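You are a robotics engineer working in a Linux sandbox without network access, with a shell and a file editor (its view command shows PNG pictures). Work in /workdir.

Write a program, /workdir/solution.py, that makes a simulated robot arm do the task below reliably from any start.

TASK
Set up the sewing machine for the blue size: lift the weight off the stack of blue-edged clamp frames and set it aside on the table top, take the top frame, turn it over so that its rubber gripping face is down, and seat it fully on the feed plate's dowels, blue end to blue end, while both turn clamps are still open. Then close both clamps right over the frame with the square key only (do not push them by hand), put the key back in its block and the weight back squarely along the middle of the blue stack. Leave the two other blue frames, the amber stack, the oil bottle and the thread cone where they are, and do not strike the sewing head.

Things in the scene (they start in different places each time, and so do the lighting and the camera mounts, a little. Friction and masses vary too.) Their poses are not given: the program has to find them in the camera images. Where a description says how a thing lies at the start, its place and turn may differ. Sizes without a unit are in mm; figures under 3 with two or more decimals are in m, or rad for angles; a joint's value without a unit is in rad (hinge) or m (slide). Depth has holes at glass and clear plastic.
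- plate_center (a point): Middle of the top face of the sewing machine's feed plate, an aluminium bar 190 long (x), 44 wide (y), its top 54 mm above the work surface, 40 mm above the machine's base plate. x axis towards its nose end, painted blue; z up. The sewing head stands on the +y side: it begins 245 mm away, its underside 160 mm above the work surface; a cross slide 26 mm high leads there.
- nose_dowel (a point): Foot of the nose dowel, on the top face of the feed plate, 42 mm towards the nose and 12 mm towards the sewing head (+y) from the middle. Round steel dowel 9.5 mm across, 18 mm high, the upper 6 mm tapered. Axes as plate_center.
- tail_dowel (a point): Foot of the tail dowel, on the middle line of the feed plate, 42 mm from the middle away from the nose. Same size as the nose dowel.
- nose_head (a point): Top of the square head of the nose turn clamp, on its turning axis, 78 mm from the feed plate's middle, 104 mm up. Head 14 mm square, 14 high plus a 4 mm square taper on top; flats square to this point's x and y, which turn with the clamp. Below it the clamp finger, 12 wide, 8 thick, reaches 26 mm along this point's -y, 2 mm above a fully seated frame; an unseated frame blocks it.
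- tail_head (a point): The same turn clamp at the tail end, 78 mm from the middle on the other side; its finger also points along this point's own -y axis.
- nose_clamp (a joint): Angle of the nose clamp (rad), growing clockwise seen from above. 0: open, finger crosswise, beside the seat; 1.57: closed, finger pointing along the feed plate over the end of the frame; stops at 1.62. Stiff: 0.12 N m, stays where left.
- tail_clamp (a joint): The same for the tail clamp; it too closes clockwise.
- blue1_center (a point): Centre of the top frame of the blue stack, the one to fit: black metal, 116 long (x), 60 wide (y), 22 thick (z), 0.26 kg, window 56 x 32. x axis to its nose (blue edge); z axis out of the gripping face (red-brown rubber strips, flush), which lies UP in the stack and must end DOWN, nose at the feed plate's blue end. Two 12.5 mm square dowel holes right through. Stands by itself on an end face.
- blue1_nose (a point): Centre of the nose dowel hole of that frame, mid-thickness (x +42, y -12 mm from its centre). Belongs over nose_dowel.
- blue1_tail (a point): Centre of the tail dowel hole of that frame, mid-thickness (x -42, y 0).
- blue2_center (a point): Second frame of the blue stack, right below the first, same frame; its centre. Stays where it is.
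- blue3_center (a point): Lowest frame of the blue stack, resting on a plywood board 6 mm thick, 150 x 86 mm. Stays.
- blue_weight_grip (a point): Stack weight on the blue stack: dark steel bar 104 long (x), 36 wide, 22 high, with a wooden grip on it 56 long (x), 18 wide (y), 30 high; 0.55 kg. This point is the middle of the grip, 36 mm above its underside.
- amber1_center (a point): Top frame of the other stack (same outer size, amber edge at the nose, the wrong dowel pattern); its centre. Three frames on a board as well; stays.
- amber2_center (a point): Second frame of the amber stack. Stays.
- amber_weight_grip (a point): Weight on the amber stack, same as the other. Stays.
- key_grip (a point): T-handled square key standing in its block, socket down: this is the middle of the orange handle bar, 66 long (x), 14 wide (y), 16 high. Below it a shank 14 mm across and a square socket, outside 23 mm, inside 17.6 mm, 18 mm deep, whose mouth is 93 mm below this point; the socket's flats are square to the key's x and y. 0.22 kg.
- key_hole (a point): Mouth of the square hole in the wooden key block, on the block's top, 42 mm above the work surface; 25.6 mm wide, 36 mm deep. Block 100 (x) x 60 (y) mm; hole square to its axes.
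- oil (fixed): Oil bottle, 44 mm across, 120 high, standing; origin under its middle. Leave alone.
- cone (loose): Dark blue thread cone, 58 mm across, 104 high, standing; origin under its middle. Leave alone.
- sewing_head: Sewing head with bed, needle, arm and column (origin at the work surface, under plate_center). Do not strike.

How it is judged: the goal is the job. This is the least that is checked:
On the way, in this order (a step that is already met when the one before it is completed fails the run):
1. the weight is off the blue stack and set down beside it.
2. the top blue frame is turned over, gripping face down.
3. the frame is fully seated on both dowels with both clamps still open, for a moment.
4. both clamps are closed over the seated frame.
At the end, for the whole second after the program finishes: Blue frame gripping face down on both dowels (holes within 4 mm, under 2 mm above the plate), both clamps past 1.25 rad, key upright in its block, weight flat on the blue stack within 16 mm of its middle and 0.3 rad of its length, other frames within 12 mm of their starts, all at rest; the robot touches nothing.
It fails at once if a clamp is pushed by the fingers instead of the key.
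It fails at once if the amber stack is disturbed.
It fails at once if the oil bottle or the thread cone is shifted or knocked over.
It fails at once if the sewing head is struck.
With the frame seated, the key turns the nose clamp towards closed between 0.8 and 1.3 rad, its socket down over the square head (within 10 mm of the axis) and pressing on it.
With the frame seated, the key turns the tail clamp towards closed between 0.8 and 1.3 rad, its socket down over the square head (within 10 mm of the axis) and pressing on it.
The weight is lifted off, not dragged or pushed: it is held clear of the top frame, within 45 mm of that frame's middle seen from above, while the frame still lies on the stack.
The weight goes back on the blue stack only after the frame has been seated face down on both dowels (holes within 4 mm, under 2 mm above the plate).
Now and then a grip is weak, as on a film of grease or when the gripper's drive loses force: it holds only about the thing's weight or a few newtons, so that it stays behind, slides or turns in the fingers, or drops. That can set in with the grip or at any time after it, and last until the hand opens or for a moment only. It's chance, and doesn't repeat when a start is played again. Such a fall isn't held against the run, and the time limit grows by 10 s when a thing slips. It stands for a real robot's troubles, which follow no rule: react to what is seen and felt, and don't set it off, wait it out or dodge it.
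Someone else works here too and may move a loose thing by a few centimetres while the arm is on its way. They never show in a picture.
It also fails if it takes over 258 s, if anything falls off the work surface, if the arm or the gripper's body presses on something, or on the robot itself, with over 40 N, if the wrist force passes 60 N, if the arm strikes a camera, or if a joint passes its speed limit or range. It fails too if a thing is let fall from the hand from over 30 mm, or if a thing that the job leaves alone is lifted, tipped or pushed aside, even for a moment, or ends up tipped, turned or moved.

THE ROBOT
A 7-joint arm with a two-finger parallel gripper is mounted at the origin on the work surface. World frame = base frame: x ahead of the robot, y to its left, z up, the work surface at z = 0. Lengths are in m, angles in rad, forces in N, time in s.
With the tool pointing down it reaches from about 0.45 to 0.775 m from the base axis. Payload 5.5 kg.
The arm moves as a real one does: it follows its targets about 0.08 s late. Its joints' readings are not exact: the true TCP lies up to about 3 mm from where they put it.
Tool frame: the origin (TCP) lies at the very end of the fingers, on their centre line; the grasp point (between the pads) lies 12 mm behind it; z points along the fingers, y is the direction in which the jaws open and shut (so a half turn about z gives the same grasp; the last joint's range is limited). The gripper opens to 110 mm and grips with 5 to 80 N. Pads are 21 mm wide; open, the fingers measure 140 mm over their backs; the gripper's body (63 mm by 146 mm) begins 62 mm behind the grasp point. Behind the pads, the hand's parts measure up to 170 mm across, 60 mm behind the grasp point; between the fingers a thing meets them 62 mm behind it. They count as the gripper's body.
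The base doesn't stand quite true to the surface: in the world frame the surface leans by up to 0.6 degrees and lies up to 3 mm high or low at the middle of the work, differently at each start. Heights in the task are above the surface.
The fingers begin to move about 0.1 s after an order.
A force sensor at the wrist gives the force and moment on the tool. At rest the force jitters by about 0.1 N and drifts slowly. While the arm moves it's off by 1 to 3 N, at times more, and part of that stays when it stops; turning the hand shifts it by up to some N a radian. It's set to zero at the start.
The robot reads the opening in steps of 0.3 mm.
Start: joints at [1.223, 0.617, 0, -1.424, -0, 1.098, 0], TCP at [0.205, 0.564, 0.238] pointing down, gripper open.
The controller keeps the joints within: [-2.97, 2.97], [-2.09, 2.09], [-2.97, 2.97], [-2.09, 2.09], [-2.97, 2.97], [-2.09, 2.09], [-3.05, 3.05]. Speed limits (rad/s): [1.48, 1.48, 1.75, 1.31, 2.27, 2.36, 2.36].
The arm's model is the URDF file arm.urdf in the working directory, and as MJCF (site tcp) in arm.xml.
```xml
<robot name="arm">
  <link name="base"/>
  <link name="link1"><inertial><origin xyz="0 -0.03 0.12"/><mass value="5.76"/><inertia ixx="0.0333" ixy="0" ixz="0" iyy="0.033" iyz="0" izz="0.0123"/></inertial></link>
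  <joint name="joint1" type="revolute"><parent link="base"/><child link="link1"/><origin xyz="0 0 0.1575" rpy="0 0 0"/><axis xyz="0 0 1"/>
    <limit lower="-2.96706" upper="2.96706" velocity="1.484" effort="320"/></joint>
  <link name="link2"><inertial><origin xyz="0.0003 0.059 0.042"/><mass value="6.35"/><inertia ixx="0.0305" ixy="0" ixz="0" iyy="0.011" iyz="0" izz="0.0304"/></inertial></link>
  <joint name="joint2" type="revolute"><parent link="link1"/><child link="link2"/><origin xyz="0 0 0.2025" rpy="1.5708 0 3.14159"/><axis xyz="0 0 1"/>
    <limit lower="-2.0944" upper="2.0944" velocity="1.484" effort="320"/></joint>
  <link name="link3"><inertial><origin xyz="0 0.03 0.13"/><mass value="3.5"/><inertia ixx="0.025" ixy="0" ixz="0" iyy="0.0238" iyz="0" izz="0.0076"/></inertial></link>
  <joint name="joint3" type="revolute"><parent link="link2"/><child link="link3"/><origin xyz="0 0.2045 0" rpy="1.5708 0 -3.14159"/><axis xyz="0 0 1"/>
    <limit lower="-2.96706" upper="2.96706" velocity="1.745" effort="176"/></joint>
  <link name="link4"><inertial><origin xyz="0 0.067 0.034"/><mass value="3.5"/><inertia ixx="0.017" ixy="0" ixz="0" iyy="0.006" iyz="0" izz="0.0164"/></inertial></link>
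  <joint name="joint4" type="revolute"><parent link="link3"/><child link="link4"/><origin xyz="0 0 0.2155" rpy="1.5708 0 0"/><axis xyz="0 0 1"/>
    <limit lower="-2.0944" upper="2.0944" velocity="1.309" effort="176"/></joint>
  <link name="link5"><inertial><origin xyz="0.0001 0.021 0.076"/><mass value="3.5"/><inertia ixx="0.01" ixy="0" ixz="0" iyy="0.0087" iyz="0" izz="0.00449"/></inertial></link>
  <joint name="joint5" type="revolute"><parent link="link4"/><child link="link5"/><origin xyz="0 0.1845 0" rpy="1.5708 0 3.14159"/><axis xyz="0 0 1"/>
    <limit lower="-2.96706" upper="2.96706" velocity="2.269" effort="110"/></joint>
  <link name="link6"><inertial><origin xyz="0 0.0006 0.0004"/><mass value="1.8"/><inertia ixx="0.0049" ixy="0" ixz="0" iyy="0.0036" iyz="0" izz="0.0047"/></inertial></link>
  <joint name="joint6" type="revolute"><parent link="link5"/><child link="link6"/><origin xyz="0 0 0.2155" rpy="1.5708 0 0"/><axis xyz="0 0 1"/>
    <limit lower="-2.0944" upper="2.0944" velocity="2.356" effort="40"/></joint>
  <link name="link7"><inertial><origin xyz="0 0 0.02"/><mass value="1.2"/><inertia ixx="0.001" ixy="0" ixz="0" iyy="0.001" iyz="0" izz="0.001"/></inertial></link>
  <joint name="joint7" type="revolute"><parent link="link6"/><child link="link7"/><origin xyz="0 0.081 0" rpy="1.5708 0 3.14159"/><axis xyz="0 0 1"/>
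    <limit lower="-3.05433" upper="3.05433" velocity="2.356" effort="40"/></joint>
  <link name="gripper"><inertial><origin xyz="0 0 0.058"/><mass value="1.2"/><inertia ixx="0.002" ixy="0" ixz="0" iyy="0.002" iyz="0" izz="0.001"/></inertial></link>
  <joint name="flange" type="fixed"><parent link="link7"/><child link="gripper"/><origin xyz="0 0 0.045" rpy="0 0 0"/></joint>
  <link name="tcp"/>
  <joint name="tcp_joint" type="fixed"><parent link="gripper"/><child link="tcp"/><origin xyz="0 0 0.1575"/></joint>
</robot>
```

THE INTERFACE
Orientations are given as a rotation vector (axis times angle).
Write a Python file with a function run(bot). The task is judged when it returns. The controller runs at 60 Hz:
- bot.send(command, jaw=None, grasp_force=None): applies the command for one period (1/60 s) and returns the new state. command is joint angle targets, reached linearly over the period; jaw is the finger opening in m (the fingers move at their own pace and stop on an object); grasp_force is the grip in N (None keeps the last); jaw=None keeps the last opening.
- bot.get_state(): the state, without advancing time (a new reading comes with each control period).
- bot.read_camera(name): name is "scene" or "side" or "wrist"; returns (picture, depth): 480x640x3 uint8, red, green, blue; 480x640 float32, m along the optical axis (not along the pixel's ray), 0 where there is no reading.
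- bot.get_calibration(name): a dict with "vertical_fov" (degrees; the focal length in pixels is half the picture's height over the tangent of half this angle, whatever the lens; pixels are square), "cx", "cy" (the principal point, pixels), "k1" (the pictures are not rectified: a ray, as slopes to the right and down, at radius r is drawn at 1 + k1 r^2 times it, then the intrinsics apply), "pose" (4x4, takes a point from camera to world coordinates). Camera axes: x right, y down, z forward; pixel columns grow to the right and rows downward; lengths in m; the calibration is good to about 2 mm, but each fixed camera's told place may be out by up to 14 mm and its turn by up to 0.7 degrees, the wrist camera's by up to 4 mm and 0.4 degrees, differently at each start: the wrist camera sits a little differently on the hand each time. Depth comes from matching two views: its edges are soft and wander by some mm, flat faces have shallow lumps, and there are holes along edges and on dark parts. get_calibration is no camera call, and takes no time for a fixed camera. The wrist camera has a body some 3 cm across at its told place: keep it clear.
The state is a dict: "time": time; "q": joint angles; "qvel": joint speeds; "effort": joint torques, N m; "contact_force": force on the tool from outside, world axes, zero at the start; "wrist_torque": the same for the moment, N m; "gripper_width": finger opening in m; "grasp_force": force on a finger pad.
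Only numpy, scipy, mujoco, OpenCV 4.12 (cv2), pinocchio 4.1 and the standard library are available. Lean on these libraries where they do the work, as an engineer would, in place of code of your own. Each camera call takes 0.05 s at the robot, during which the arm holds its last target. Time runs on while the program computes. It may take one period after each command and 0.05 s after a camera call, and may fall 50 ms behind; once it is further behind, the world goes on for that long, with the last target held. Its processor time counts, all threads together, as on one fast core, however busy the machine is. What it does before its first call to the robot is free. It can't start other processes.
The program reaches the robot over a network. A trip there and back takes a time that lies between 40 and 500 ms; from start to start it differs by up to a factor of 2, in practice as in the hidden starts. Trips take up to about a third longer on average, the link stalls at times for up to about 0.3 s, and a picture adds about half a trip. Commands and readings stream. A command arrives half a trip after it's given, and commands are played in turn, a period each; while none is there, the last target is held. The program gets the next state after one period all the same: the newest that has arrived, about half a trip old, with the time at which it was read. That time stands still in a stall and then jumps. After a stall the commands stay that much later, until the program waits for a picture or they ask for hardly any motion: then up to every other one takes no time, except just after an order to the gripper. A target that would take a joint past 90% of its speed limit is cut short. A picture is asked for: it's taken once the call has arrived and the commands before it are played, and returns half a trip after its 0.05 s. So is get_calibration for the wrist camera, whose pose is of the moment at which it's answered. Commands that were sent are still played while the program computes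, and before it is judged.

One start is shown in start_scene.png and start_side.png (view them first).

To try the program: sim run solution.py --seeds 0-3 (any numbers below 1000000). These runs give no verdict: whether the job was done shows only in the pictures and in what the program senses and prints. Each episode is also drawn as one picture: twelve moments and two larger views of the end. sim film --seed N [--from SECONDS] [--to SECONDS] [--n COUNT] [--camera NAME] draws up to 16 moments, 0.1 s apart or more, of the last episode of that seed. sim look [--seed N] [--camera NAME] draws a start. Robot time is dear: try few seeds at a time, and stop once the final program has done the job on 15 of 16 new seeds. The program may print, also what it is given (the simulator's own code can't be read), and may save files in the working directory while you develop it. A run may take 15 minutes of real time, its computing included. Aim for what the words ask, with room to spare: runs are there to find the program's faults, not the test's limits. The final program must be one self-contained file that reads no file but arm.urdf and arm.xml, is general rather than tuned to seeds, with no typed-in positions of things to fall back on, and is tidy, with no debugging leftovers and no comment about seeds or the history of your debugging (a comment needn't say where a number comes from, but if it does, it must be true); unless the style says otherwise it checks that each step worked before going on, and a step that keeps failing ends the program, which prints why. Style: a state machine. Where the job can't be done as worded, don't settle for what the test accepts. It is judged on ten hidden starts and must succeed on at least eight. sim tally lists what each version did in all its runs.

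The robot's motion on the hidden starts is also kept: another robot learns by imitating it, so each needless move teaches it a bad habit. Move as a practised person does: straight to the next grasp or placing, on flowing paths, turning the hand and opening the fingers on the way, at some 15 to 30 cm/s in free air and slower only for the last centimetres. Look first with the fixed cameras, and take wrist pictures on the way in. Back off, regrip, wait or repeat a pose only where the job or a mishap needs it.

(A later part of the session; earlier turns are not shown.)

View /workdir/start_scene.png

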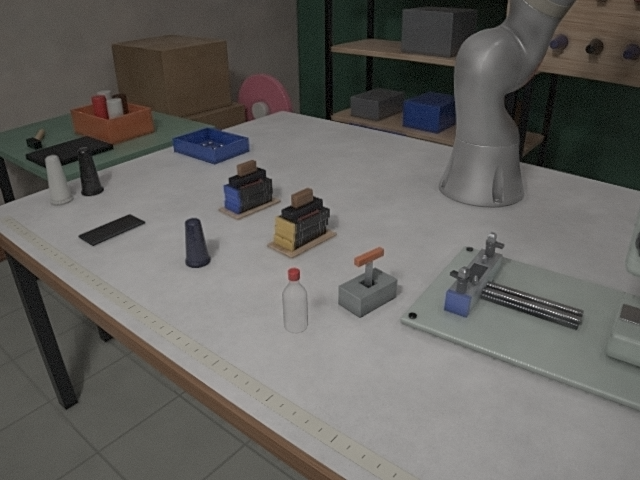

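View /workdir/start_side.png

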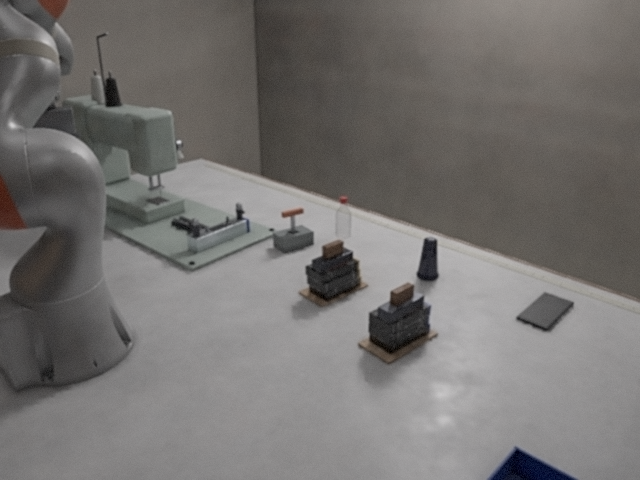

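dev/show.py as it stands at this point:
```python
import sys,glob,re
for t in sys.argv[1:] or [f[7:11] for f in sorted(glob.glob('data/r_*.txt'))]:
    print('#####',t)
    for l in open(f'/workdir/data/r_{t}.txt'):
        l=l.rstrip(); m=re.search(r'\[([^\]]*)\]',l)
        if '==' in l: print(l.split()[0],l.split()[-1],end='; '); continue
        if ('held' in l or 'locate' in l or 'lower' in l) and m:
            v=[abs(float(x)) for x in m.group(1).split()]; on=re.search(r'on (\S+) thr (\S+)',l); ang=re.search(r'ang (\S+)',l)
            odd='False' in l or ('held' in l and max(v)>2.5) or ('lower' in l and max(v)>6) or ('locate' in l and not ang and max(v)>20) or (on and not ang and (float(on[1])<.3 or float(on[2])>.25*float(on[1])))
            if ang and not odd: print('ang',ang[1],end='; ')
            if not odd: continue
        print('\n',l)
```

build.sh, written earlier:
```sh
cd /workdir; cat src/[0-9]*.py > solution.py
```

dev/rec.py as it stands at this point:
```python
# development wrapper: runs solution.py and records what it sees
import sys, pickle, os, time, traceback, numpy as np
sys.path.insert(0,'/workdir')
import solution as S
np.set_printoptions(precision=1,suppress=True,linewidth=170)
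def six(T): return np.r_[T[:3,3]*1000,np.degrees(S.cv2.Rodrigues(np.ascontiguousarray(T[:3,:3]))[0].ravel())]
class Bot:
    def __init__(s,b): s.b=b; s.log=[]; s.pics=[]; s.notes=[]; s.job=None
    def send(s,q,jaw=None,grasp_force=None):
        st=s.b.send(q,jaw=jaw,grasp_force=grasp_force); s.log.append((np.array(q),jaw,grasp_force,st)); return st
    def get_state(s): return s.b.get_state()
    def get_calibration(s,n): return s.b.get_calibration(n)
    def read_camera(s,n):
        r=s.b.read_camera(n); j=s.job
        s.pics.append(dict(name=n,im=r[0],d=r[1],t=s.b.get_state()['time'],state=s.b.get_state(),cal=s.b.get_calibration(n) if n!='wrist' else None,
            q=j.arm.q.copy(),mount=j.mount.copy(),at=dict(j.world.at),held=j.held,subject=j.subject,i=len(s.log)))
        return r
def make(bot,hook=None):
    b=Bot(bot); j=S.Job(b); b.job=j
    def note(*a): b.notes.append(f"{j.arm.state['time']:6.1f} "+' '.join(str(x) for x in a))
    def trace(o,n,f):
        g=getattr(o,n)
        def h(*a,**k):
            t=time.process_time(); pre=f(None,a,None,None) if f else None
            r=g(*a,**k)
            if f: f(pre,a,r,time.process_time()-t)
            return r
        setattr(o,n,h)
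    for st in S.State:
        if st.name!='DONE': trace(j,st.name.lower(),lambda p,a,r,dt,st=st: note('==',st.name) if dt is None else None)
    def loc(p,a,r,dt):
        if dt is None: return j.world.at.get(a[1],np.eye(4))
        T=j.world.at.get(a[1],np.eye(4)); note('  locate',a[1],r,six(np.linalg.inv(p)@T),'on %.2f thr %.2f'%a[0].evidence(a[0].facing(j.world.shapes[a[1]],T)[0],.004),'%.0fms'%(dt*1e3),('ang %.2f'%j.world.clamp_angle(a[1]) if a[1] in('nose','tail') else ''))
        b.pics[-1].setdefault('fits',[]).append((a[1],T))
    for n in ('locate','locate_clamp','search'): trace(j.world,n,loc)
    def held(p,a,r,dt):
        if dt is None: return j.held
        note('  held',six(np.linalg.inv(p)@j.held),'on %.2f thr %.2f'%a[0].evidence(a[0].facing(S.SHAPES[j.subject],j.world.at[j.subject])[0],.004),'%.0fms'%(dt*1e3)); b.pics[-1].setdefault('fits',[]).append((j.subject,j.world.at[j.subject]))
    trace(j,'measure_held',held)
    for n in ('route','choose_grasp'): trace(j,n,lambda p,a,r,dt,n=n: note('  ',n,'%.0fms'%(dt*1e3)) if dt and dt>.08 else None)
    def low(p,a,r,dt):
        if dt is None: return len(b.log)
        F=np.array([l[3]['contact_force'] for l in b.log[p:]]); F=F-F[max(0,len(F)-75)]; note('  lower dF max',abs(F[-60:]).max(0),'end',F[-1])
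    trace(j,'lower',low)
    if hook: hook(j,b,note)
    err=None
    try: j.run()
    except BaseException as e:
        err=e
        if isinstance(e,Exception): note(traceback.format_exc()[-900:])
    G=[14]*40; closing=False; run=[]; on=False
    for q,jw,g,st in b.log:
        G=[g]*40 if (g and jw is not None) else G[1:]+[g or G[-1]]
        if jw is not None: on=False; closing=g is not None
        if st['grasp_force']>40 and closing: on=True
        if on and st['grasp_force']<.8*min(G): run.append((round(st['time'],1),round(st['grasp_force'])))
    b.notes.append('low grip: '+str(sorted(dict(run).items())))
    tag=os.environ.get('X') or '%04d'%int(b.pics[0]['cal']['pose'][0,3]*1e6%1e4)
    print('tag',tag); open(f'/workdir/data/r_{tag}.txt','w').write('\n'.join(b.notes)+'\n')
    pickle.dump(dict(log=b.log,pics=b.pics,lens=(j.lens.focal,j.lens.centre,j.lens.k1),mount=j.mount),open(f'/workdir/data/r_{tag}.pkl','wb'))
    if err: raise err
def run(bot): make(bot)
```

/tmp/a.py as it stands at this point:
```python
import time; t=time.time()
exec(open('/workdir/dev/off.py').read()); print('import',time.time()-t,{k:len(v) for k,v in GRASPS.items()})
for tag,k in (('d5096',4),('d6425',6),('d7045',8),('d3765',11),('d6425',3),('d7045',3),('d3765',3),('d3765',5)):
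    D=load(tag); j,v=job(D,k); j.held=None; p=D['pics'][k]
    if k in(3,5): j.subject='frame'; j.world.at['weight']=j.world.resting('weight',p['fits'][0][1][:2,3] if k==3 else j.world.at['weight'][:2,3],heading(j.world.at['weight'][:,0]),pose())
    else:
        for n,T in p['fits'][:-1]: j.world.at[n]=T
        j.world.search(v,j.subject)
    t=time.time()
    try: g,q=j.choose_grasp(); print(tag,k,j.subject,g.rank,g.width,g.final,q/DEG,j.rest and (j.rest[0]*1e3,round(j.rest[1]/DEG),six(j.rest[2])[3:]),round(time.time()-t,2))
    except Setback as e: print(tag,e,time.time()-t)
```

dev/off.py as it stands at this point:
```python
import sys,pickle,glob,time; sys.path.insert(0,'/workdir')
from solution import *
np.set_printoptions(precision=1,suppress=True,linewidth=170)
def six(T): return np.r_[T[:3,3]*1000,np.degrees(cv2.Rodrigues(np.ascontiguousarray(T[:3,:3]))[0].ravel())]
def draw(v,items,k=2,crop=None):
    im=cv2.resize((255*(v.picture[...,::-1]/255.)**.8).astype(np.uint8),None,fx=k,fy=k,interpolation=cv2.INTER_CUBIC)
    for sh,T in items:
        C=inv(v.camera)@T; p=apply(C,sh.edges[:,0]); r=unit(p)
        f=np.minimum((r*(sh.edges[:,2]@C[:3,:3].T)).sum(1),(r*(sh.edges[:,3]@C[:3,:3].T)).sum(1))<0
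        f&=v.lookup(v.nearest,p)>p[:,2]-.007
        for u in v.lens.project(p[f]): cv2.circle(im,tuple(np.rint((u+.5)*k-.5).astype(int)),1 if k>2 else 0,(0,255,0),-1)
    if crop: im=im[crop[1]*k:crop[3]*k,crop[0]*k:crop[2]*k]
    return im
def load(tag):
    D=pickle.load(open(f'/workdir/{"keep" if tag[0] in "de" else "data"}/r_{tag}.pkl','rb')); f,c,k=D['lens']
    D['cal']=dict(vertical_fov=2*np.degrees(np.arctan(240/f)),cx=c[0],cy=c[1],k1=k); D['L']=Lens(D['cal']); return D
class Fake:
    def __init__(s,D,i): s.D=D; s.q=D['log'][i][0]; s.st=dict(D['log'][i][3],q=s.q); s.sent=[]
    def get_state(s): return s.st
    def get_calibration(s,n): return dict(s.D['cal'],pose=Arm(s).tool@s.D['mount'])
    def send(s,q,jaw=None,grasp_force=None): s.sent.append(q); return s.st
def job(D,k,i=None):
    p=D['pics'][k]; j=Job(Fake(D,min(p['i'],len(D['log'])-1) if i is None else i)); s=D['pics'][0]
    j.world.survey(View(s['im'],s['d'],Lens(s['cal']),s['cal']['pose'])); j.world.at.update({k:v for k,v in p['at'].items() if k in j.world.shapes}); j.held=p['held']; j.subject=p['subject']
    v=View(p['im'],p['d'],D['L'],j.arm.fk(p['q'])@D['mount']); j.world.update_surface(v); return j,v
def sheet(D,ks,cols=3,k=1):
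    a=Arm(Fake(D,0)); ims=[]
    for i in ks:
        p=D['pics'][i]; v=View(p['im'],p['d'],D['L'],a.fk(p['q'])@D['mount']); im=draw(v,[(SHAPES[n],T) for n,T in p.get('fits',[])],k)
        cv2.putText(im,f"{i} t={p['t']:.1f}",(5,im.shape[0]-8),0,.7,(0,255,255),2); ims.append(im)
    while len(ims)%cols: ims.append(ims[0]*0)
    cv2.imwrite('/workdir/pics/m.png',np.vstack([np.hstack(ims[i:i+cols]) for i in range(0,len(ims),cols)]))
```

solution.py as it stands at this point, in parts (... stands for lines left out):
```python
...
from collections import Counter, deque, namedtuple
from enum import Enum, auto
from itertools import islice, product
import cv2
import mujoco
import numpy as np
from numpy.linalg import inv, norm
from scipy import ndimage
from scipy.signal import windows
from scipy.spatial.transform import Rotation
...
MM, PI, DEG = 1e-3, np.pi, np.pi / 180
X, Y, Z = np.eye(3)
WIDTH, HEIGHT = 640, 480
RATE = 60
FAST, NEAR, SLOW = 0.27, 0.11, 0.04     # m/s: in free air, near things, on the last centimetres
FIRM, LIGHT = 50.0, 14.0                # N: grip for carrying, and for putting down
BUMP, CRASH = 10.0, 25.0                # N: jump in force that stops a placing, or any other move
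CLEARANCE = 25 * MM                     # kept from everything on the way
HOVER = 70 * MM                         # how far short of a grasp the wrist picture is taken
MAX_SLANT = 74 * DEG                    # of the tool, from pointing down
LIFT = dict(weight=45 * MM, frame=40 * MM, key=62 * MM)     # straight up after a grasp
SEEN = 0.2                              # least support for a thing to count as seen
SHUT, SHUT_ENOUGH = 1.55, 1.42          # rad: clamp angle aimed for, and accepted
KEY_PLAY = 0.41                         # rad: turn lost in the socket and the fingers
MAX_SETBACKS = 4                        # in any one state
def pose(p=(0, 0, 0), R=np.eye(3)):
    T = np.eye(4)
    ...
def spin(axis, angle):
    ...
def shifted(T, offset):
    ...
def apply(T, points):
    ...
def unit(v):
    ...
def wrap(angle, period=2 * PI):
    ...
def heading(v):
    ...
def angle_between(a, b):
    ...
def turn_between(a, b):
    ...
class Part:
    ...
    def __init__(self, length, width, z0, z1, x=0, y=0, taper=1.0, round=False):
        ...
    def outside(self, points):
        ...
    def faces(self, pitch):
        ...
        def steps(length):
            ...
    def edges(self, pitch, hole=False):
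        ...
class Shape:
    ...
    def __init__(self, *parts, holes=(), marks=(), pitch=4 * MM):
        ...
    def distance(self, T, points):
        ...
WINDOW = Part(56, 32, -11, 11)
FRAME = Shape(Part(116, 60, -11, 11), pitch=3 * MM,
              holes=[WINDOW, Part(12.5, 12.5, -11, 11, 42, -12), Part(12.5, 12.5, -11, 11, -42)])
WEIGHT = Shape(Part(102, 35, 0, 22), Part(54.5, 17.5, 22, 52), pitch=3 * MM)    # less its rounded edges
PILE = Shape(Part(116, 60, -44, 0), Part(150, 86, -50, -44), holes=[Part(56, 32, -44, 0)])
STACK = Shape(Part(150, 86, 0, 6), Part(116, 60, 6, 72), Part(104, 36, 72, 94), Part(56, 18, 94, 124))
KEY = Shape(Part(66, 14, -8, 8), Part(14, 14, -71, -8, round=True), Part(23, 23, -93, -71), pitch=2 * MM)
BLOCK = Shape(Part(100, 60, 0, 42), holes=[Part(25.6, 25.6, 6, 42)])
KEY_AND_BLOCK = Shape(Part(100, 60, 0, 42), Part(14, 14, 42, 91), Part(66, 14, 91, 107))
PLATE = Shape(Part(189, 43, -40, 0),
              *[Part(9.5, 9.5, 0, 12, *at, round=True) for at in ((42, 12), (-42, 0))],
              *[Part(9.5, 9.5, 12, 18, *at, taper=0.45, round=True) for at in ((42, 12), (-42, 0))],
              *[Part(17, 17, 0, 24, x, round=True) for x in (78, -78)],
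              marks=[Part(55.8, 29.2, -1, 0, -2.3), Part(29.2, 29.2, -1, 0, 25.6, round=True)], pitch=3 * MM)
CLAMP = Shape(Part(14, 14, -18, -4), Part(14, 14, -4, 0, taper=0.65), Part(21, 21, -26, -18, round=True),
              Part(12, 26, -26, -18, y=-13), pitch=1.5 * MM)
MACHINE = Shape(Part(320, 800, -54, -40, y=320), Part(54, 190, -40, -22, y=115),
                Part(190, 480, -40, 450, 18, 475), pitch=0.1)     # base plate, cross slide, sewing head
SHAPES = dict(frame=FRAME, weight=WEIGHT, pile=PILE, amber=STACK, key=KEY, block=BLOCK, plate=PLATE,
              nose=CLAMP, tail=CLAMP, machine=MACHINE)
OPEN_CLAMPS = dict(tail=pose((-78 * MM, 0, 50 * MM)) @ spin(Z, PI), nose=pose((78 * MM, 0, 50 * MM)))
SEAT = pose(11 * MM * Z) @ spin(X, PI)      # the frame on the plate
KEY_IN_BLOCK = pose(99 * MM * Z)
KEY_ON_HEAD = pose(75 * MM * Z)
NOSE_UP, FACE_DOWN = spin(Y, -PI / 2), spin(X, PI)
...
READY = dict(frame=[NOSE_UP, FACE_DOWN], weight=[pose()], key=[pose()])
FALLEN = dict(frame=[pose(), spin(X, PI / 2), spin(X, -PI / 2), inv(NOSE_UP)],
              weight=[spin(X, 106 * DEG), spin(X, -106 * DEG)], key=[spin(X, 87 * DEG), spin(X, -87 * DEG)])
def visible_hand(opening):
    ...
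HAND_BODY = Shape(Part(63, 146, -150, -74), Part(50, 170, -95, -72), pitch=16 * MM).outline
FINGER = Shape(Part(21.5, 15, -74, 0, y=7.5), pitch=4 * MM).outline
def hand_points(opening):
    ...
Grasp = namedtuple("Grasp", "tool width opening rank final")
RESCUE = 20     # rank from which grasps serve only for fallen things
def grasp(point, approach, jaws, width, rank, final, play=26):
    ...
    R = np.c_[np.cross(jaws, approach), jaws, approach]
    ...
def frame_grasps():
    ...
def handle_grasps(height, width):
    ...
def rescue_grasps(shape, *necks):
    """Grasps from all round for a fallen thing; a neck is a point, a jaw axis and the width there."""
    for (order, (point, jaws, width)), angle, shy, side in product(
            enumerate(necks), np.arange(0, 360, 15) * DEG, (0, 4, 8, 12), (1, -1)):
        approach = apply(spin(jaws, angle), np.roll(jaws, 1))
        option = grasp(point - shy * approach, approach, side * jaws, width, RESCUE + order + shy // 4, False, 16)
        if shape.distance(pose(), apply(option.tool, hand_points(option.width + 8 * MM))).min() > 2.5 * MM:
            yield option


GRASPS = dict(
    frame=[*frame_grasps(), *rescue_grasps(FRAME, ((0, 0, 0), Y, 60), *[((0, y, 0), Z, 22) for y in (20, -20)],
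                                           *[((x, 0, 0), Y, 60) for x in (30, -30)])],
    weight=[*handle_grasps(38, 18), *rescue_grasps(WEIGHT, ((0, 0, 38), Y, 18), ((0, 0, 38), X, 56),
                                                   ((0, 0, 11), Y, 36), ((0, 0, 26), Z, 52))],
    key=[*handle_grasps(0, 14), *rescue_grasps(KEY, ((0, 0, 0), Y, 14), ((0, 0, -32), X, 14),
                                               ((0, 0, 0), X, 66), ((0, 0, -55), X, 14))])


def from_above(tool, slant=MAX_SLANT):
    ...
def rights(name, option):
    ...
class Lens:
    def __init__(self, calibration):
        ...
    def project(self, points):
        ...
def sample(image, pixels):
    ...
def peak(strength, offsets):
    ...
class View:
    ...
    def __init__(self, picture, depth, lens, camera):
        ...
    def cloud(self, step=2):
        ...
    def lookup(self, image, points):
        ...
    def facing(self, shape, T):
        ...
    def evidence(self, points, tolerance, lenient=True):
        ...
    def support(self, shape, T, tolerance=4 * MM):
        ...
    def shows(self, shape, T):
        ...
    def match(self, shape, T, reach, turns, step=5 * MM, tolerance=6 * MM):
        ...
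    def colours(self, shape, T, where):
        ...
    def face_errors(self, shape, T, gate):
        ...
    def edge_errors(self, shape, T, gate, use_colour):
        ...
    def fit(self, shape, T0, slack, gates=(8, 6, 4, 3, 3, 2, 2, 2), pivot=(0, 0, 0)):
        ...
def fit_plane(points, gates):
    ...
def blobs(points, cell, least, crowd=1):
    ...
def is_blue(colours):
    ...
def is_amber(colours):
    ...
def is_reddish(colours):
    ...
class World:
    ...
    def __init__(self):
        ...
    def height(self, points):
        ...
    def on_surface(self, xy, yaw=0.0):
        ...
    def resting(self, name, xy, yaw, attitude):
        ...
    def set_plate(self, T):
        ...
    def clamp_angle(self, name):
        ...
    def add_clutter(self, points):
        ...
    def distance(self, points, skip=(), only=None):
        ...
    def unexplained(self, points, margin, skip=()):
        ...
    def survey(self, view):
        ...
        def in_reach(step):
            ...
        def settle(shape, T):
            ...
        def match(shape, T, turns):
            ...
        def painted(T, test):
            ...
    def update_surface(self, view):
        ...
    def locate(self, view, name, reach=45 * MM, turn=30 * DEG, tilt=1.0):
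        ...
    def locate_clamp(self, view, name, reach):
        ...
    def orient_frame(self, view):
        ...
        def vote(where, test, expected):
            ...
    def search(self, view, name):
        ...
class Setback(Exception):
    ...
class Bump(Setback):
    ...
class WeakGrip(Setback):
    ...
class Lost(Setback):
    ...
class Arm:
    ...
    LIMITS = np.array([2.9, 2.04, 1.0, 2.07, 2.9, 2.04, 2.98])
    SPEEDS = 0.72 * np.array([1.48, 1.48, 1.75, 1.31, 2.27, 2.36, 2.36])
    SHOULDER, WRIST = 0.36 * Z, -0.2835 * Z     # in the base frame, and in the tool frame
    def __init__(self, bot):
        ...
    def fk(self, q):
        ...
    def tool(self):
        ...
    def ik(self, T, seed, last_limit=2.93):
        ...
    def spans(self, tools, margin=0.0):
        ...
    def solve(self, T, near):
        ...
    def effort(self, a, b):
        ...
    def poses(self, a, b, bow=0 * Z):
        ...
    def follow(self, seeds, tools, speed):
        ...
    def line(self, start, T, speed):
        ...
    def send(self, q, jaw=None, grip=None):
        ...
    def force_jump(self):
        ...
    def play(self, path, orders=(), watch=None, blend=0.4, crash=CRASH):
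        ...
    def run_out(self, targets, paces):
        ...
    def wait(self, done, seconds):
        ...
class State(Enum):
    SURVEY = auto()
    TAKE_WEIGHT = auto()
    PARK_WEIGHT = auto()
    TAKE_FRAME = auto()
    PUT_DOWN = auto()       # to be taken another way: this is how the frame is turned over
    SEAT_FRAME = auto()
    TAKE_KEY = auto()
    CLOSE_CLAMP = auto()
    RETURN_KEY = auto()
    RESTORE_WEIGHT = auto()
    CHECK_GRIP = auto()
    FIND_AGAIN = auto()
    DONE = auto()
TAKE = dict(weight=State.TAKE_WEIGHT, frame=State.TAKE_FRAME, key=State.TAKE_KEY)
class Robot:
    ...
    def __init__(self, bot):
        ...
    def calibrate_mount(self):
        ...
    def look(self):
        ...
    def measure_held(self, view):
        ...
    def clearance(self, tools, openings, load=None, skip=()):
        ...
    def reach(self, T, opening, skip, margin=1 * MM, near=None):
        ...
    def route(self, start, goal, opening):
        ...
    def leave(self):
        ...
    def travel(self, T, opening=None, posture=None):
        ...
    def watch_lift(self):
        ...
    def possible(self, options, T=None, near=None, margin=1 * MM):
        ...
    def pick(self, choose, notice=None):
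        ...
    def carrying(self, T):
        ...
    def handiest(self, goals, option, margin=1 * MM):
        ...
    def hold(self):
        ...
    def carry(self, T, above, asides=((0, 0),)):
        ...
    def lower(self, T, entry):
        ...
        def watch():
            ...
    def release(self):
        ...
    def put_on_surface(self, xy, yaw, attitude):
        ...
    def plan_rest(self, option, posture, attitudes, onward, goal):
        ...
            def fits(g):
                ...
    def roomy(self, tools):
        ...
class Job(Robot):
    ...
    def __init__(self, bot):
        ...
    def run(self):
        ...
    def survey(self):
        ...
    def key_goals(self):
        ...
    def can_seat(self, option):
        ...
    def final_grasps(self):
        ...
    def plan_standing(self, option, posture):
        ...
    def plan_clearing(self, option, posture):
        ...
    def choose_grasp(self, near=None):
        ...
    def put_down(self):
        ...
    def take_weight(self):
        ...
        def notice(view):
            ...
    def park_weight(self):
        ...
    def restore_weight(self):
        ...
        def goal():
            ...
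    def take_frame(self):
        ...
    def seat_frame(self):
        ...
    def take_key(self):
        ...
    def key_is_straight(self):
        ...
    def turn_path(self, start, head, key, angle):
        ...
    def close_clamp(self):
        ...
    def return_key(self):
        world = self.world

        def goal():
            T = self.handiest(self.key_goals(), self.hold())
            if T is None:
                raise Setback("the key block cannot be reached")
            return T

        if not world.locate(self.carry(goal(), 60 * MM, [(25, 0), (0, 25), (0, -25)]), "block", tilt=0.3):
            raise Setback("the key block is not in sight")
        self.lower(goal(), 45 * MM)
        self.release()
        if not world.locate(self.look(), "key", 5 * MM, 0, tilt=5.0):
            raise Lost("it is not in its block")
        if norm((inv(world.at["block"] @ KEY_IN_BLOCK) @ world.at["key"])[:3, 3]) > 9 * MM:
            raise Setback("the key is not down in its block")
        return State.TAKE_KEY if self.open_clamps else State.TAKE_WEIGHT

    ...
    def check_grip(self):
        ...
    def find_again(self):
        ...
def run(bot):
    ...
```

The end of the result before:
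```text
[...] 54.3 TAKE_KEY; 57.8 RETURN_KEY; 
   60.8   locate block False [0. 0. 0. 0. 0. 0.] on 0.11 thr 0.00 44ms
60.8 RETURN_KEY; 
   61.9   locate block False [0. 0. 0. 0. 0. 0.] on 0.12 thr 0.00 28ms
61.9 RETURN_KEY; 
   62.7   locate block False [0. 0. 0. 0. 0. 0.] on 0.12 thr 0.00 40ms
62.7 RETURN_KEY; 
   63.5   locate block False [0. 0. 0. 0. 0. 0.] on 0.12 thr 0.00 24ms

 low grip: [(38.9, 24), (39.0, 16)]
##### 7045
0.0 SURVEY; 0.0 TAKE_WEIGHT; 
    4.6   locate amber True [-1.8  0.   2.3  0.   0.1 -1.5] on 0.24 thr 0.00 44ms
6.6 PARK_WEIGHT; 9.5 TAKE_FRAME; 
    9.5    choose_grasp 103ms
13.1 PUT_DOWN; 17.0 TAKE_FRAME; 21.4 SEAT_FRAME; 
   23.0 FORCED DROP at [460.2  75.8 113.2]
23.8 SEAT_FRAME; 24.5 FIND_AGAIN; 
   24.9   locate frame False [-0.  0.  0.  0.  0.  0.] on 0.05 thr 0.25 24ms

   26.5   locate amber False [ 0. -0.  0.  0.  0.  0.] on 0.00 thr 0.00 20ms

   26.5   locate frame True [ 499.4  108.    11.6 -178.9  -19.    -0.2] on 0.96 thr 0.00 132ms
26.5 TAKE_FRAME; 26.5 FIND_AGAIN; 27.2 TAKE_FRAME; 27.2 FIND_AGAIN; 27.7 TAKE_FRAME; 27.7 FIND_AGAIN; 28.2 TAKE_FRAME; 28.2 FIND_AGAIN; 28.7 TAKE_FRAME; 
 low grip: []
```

```bash
cd /workdir; for t in 6425 7045; do cp data/r_$t.pkl keep/r_e$t.pkl; done; python3 - <<'E'
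exec(open('/workdir/dev/ed.py').read())
sub('20','''*[((0, y, 0), Z, 22) for y in (20, -20)],
                                           *[((x, 0, 0), Y, 60) for x in (30, -30)])],''','''*[((0, y, 0), Z, 22) for y in (20, -20)],
                                           *[((0, y, 0), Y, 14) for y in (23, -23)],
                                           *[((x, 0, 0), X, 30) for x in (43, -43)])],''')
sub('20','hand_points(option.width + 8 * MM)','hand_points(option.opening)')
sub('60','''        if not world.locate(self.carry(goal(), 60 * MM, [(25, 0), (0, 25), (0, -25)]), "block", tilt=0.3):
''','''        asides = [(25, 0), (0, 25), (0, -25)] if self.key_is_straight() else [(0, 75), (0, -75)]
        view = self.carry(goal(), 60 * MM, asides)
        if not world.locate(view, "block", tilt=0.3) and view.support(BLOCK, world.at["block"]) < 0:
''')
sub('60','"the key block is not in sight"','"the key block is not where it was"')
s=open('/workdir/dev/rec.py').read().replace("d=r[1],t=","d=r[1].astype(np.float32),t=").replace("    pickle.dump(dict(log=b.log,pics=b.pics,","    for p in b.pics[:-26]:\n        if p['name']=='wrist': p['im']=p['d']=None\n    pickle.dump(dict(log=b.log,pics=b.pics,"); open('/workdir/dev/rec.py','w').write(s)
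E
bash dev/build.sh; cat > /tmp/a.py <<'E'
exec(open('/workdir/dev/off.py').read()); print({k:len(v) for k,v in GRASPS.items()})
ims=[]
for tag,t in (('e7045',26.5),('e6425',60.8)):
    D=load(tag); k=int(np.argmin([abs(p['t']-t-.1) for p in D['pics']])); j,v=job(D,k); p=D['pics'][k]
    ims.append(cv2.resize(draw(v,[(SHAPES[n],T) for n,T in p['fits'][-2:]],3),None,fx=.5,fy=.5,interpolation=cv2.INTER_AREA))
    if tag=='e7045':
        for n,T in p['fits']: j.world.at[n]=T
        g,q=j.choose_grasp(); print(g.rank,g.width,q/DEG,j.rest)
cv2.imwrite('pics/m.png',np.hstack(ims))
E
python3 /tmp/a.py; rm data/r_*; sim run dev/rec.py --seeds 10-17; python3 dev/show.py
```

View /workdir/pics/m.png

```text
{'frame': 556, 'weight': 562, 'key': 672}
seed 10: ran (58.07 s, 1.05 s of it while the program computed)
  peaks (forces smoothed over 0.04 s; joint_speed as a share of its limit): {'wrist_N': 20.89, 'joint_speed': 0.72}
  printed:
    The frame is seated and clamped; key and weight are back.
    tag 4329
seed 11: ran (62.44 s, 0.68 s of it while the program computed)
  peaks (forces smoothed over 0.04 s; joint_speed as a share of its limit): {'wrist_N': 23.34, 'joint_speed': 0.72}
  printed:
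    31.8 s, SEAT_FRAME: the frame met something on its way down
    The frame is seated and clamped; key and weight are back.
    tag 8008
seed 12: ran (55.3 s, 1.06 s of it while the program computed)
  peaks (forces smoothed over 0.04 s; joint_speed as a share of its limit): {'wrist_N': 22.43, 'joint_speed': 0.72}
  printed:
    The frame is seated and clamped; key and weight are back.
    tag 8058
seed 13: ran (56.67 s, 0.95 s of it while the program computed)
  peaks (forces smoothed over 0.04 s; joint_speed as a share of its limit): {'wrist_N': 12.81, 'joint_speed': 0.72}
  printed:
    The frame is seated and clamped; key and weight are back.
    tag 1020
seed 14: ran (66.43 s, 0.92 s of it while the program computed)
  peaks (forces smoothed over 0.04 s; joint_speed as a share of its limit): {'wrist_N': 21.92, 'joint_speed': 0.72}
  printed:
    37.7 s, CLOSE_CLAMP: the grip on the key is weak
    The frame is seated and clamped; key and weight are back.
    tag 0771
seed 15: stopped at 53.47 s: the arm or the gripper's body pressed on something with over 40 N (gripper body/arm wrist3 on key_c6) (53.47 s, 1.16 s of it while the program computed)
  peaks (forces smoothed over 0.04 s; joint_speed as a share of its limit): {'wrist_N': 40.78, 'joint_speed': 0.72}
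  printed:
    50.6 s, RESTORE_WEIGHT: the grip on the weight is weak
    tag 5330
seed 16: ran (54.76 s, 0.97 s of it while the program computed)
  peaks (forces smoothed over 0.04 s; joint_speed as a share of its limit): {'wrist_N': 11.57, 'joint_speed': 0.72}
  printed:
    The frame is seated and clamped; key and weight are back.
    tag 4676
seed 17: ran (60.05 s, 0.93 s of it while the program computed)
  peaks (forces smoothed over 0.04 s; joint_speed as a share of its limit): {'wrist_N': 17.83, 'joint_speed': 0.72}
  printed:
    21.8 s, SEAT_FRAME: the grip on the frame is weak
    The frame is seated and clamped; key and weight are back.
    tag 2683
seed 10 drawn, picture: /workdir/pics/film_45_10.png
seed 11 drawn, picture: /workdir/pics/film_45_11.png
seed 12 drawn, picture: /workdir/pics/film_45_12.png
seed 13 drawn, picture: /workdir/pics/film_45_13.png
seed 14 drawn, picture: /workdir/pics/film_45_14.png
seed 15 drawn, picture: /workdir/pics/film_45_15.png
seed 16 drawn, picture: /workdir/pics/film_45_16.png
seed 17 drawn, picture: /workdir/pics/film_45_17.png
8 run
##### 0771
0.0 SURVEY; 0.0 TAKE_WEIGHT; 6.6 PARK_WEIGHT; 9.7 TAKE_FRAME; 
    9.7    choose_grasp 81ms
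13.7 PUT_DOWN; 17.2 TAKE_FRAME; 
   17.2    choose_grasp 139ms
20.1 PUT_DOWN; 24.0 TAKE_FRAME; 28.1 SEAT_FRAME; 33.0 TAKE_KEY; 37.3 CLOSE_CLAMP; 37.7 CHECK_GRIP; 
   37.7   held [-1.1 -0.1 -4.7 -0.1 -1.  -0.1] on 0.40 thr 0.00 20ms
38.3 TAKE_KEY; 41.1 CLOSE_CLAMP; ang 0.32; ang 1.58; 47.3 CLOSE_CLAMP; ang 0.12; ang 1.53; 52.7 RETURN_KEY; 57.0 TAKE_WEIGHT; 60.7 RESTORE_WEIGHT; 
 low grip: [(37.5, 8), (37.6, 6), (37.7, 6)]
##### 1020
0.0 SURVEY; 0.0 TAKE_WEIGHT; 6.9 PARK_WEIGHT; 9.8 TAKE_FRAME; 
    9.8    choose_grasp 151ms
13.4 PUT_DOWN; 17.3 TAKE_FRAME; 
   17.3    route 84ms
21.3 SEAT_FRAME; 26.0 TAKE_KEY; 30.2 CLOSE_CLAMP; ang 0.30; ang 1.56; 36.3 CLOSE_CLAMP; ang 0.04; ang 1.53; 41.9 RETURN_KEY; 46.3 TAKE_WEIGHT; 51.3 RESTORE_WEIGHT; 
 low grip: []
##### 2683
0.0 SURVEY; 0.0 TAKE_WEIGHT; 6.8 PARK_WEIGHT; 9.8 TAKE_FRAME; 
    9.8    choose_grasp 106ms
13.4 PUT_DOWN; 17.3 TAKE_FRAME; 21.5 SEAT_FRAME; 21.8 CHECK_GRIP; 
   21.9   held [-6.   0.1  0.3 -0.1 -0.2  0.1] on 0.64 thr 0.00 24ms
22.5 TAKE_FRAME; 25.3 SEAT_FRAME; 30.1 TAKE_KEY; 34.3 CLOSE_CLAMP; ang 0.03; ang 1.54; 40.3 CLOSE_CLAMP; ang -0.04; ang 1.55; 46.0 RETURN_KEY; 50.4 TAKE_WEIGHT; 54.2 RESTORE_WEIGHT; 
 low grip: [(21.6, 28), (21.7, 6), (21.8, 6), (21.9, 6)]
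##### 4329
0.0 SURVEY; 0.0 TAKE_WEIGHT; 7.4 PARK_WEIGHT; 10.4 TAKE_FRAME; 
   10.4    choose_grasp 145ms
14.0 PUT_DOWN; 17.8 TAKE_FRAME; 22.0 SEAT_FRAME; 26.8 TAKE_KEY; 31.0 CLOSE_CLAMP; ang -0.09; ang 1.55; 37.1 CLOSE_CLAMP; ang 0.27; ang 1.54; 42.6 RETURN_KEY; 46.9 TAKE_WEIGHT; 52.3 RESTORE_WEIGHT; 
 low grip: []
##### 4676
0.0 SURVEY; 0.0 TAKE_WEIGHT; 6.9 PARK_WEIGHT; 10.0 TAKE_FRAME; 
   10.0    choose_grasp 132ms
13.4 PUT_DOWN; 17.1 TAKE_FRAME; 21.1 SEAT_FRAME; 25.5 TAKE_KEY; 29.1 CLOSE_CLAMP; ang 0.15; ang 1.52; 34.6 CLOSE_CLAMP; ang 0.07; ang 1.52; 40.2 RETURN_KEY; 44.2 TAKE_WEIGHT; 
   47.4   locate pile False [0. 0. 0. 0. 0. 0.] on 0.34 thr 0.03 56ms
49.2 RESTORE_WEIGHT; 
 low grip: [(29.3, 39), (29.4, 36), (29.5, 36), (29.6, 36), (29.7, 36), (29.8, 36), (29.9, 36), (30.0, 36), (30.1, 36), (30.2, 36), (30.3, 36), (30.4, 36), (30.5, 36), (30.6, 36), (30.7, 36), (30.8, 36), (30.9, 36), (31.0, 36), (31.1, 36), (31.3, 36), (31.4, 36), (31.5, 36), (31.6, 36)]
##### 5330
0.0 SURVEY; 0.0 TAKE_WEIGHT; 6.4 PARK_WEIGHT; 
    6.4    route 151ms
10.5 TAKE_FRAME; 
   10.5    choose_grasp 115ms
14.4 PUT_DOWN; 18.2 TAKE_FRAME; 
   18.2    route 99ms
22.3 SEAT_FRAME; 26.9 TAKE_KEY; 30.9 CLOSE_CLAMP; ang 0.09; ang 1.56; 37.0 CLOSE_CLAMP; ang 0.31; 
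   40.3   lower dF max [ 2.7  2.4 30.1] end [-1.4 -2.4 29.6]
ang 1.50; 42.4 RETURN_KEY; 46.5 TAKE_WEIGHT; 
   48.6   locate pile False [0. 0. 0. 0. 0. 0.] on 0.09 thr 0.00 51ms
50.2 RESTORE_WEIGHT; 
   50.2    route 155ms
50.6 CHECK_GRIP; 51.1 TAKE_WEIGHT; 
   52.1   locate pile False [0. 0. 0. 0. 0. 0.] on 0.09 thr 0.00 46ms

 low grip: [(38.2, 28), (38.3, 27), (38.4, 27), (38.5, 27), (38.6, 27), (38.7, 27), (38.8, 27), (39.0, 27), (39.1, 27), (39.2, 27), (39.3, 27), (39.4, 27), (50.4, 24), (50.5, 20), (50.6, 20)]
##### 8008
0.0 SURVEY; 0.0 TAKE_WEIGHT; 6.6 PARK_WEIGHT; 9.5 TAKE_FRAME; 13.0 PUT_DOWN; 16.5 TAKE_FRAME; 
   16.5    choose_grasp 112ms
19.3 PUT_DOWN; 22.9 TAKE_FRAME; 26.9 SEAT_FRAME; 31.8 SEAT_FRAME; 
   32.4   held [-1.4  0.8 -1.4  0.1 -2.1 -0.1] on 0.29 thr 0.00 20ms

   34.2   lower dF max [ 3.2 13.2 21.9] end [-2.3 -9.8  0.3]
34.5 TAKE_KEY; 38.4 CLOSE_CLAMP; ang 0.08; ang 1.54; 44.2 CLOSE_CLAMP; ang 0.25; ang 1.53; 49.6 RETURN_KEY; 53.5 TAKE_WEIGHT; 57.2 RESTORE_WEIGHT; 
 low grip: []
##### 8058
0.0 SURVEY; 0.0 TAKE_WEIGHT; 6.8 PARK_WEIGHT; 9.6 TAKE_FRAME; 
    9.6    choose_grasp 154ms
13.0 PUT_DOWN; 16.8 TAKE_FRAME; 20.8 SEAT_FRAME; 25.4 TAKE_KEY; 29.4 CLOSE_CLAMP; ang 0.07; ang 1.57; 35.4 CLOSE_CLAMP; ang 0.08; ang 1.51; 40.9 RETURN_KEY; 45.2 TAKE_WEIGHT; 49.9 RESTORE_WEIGHT; 
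 low grip: []
Traceback (most recent call last):
  File "/tmp/a.py", line 8, in <module>
    g,q=j.choose_grasp(); print(g.rank,g.width,q/DEG,j.rest)
        ~~~~~~~~~~~~~~^^
  File "/workdir/solution.py", line 1257, in choose_grasp
    raise Lost(f"the {name} lies where it cannot be grasped")
solution.Lost: the frame lies where it cannot be grasped
```

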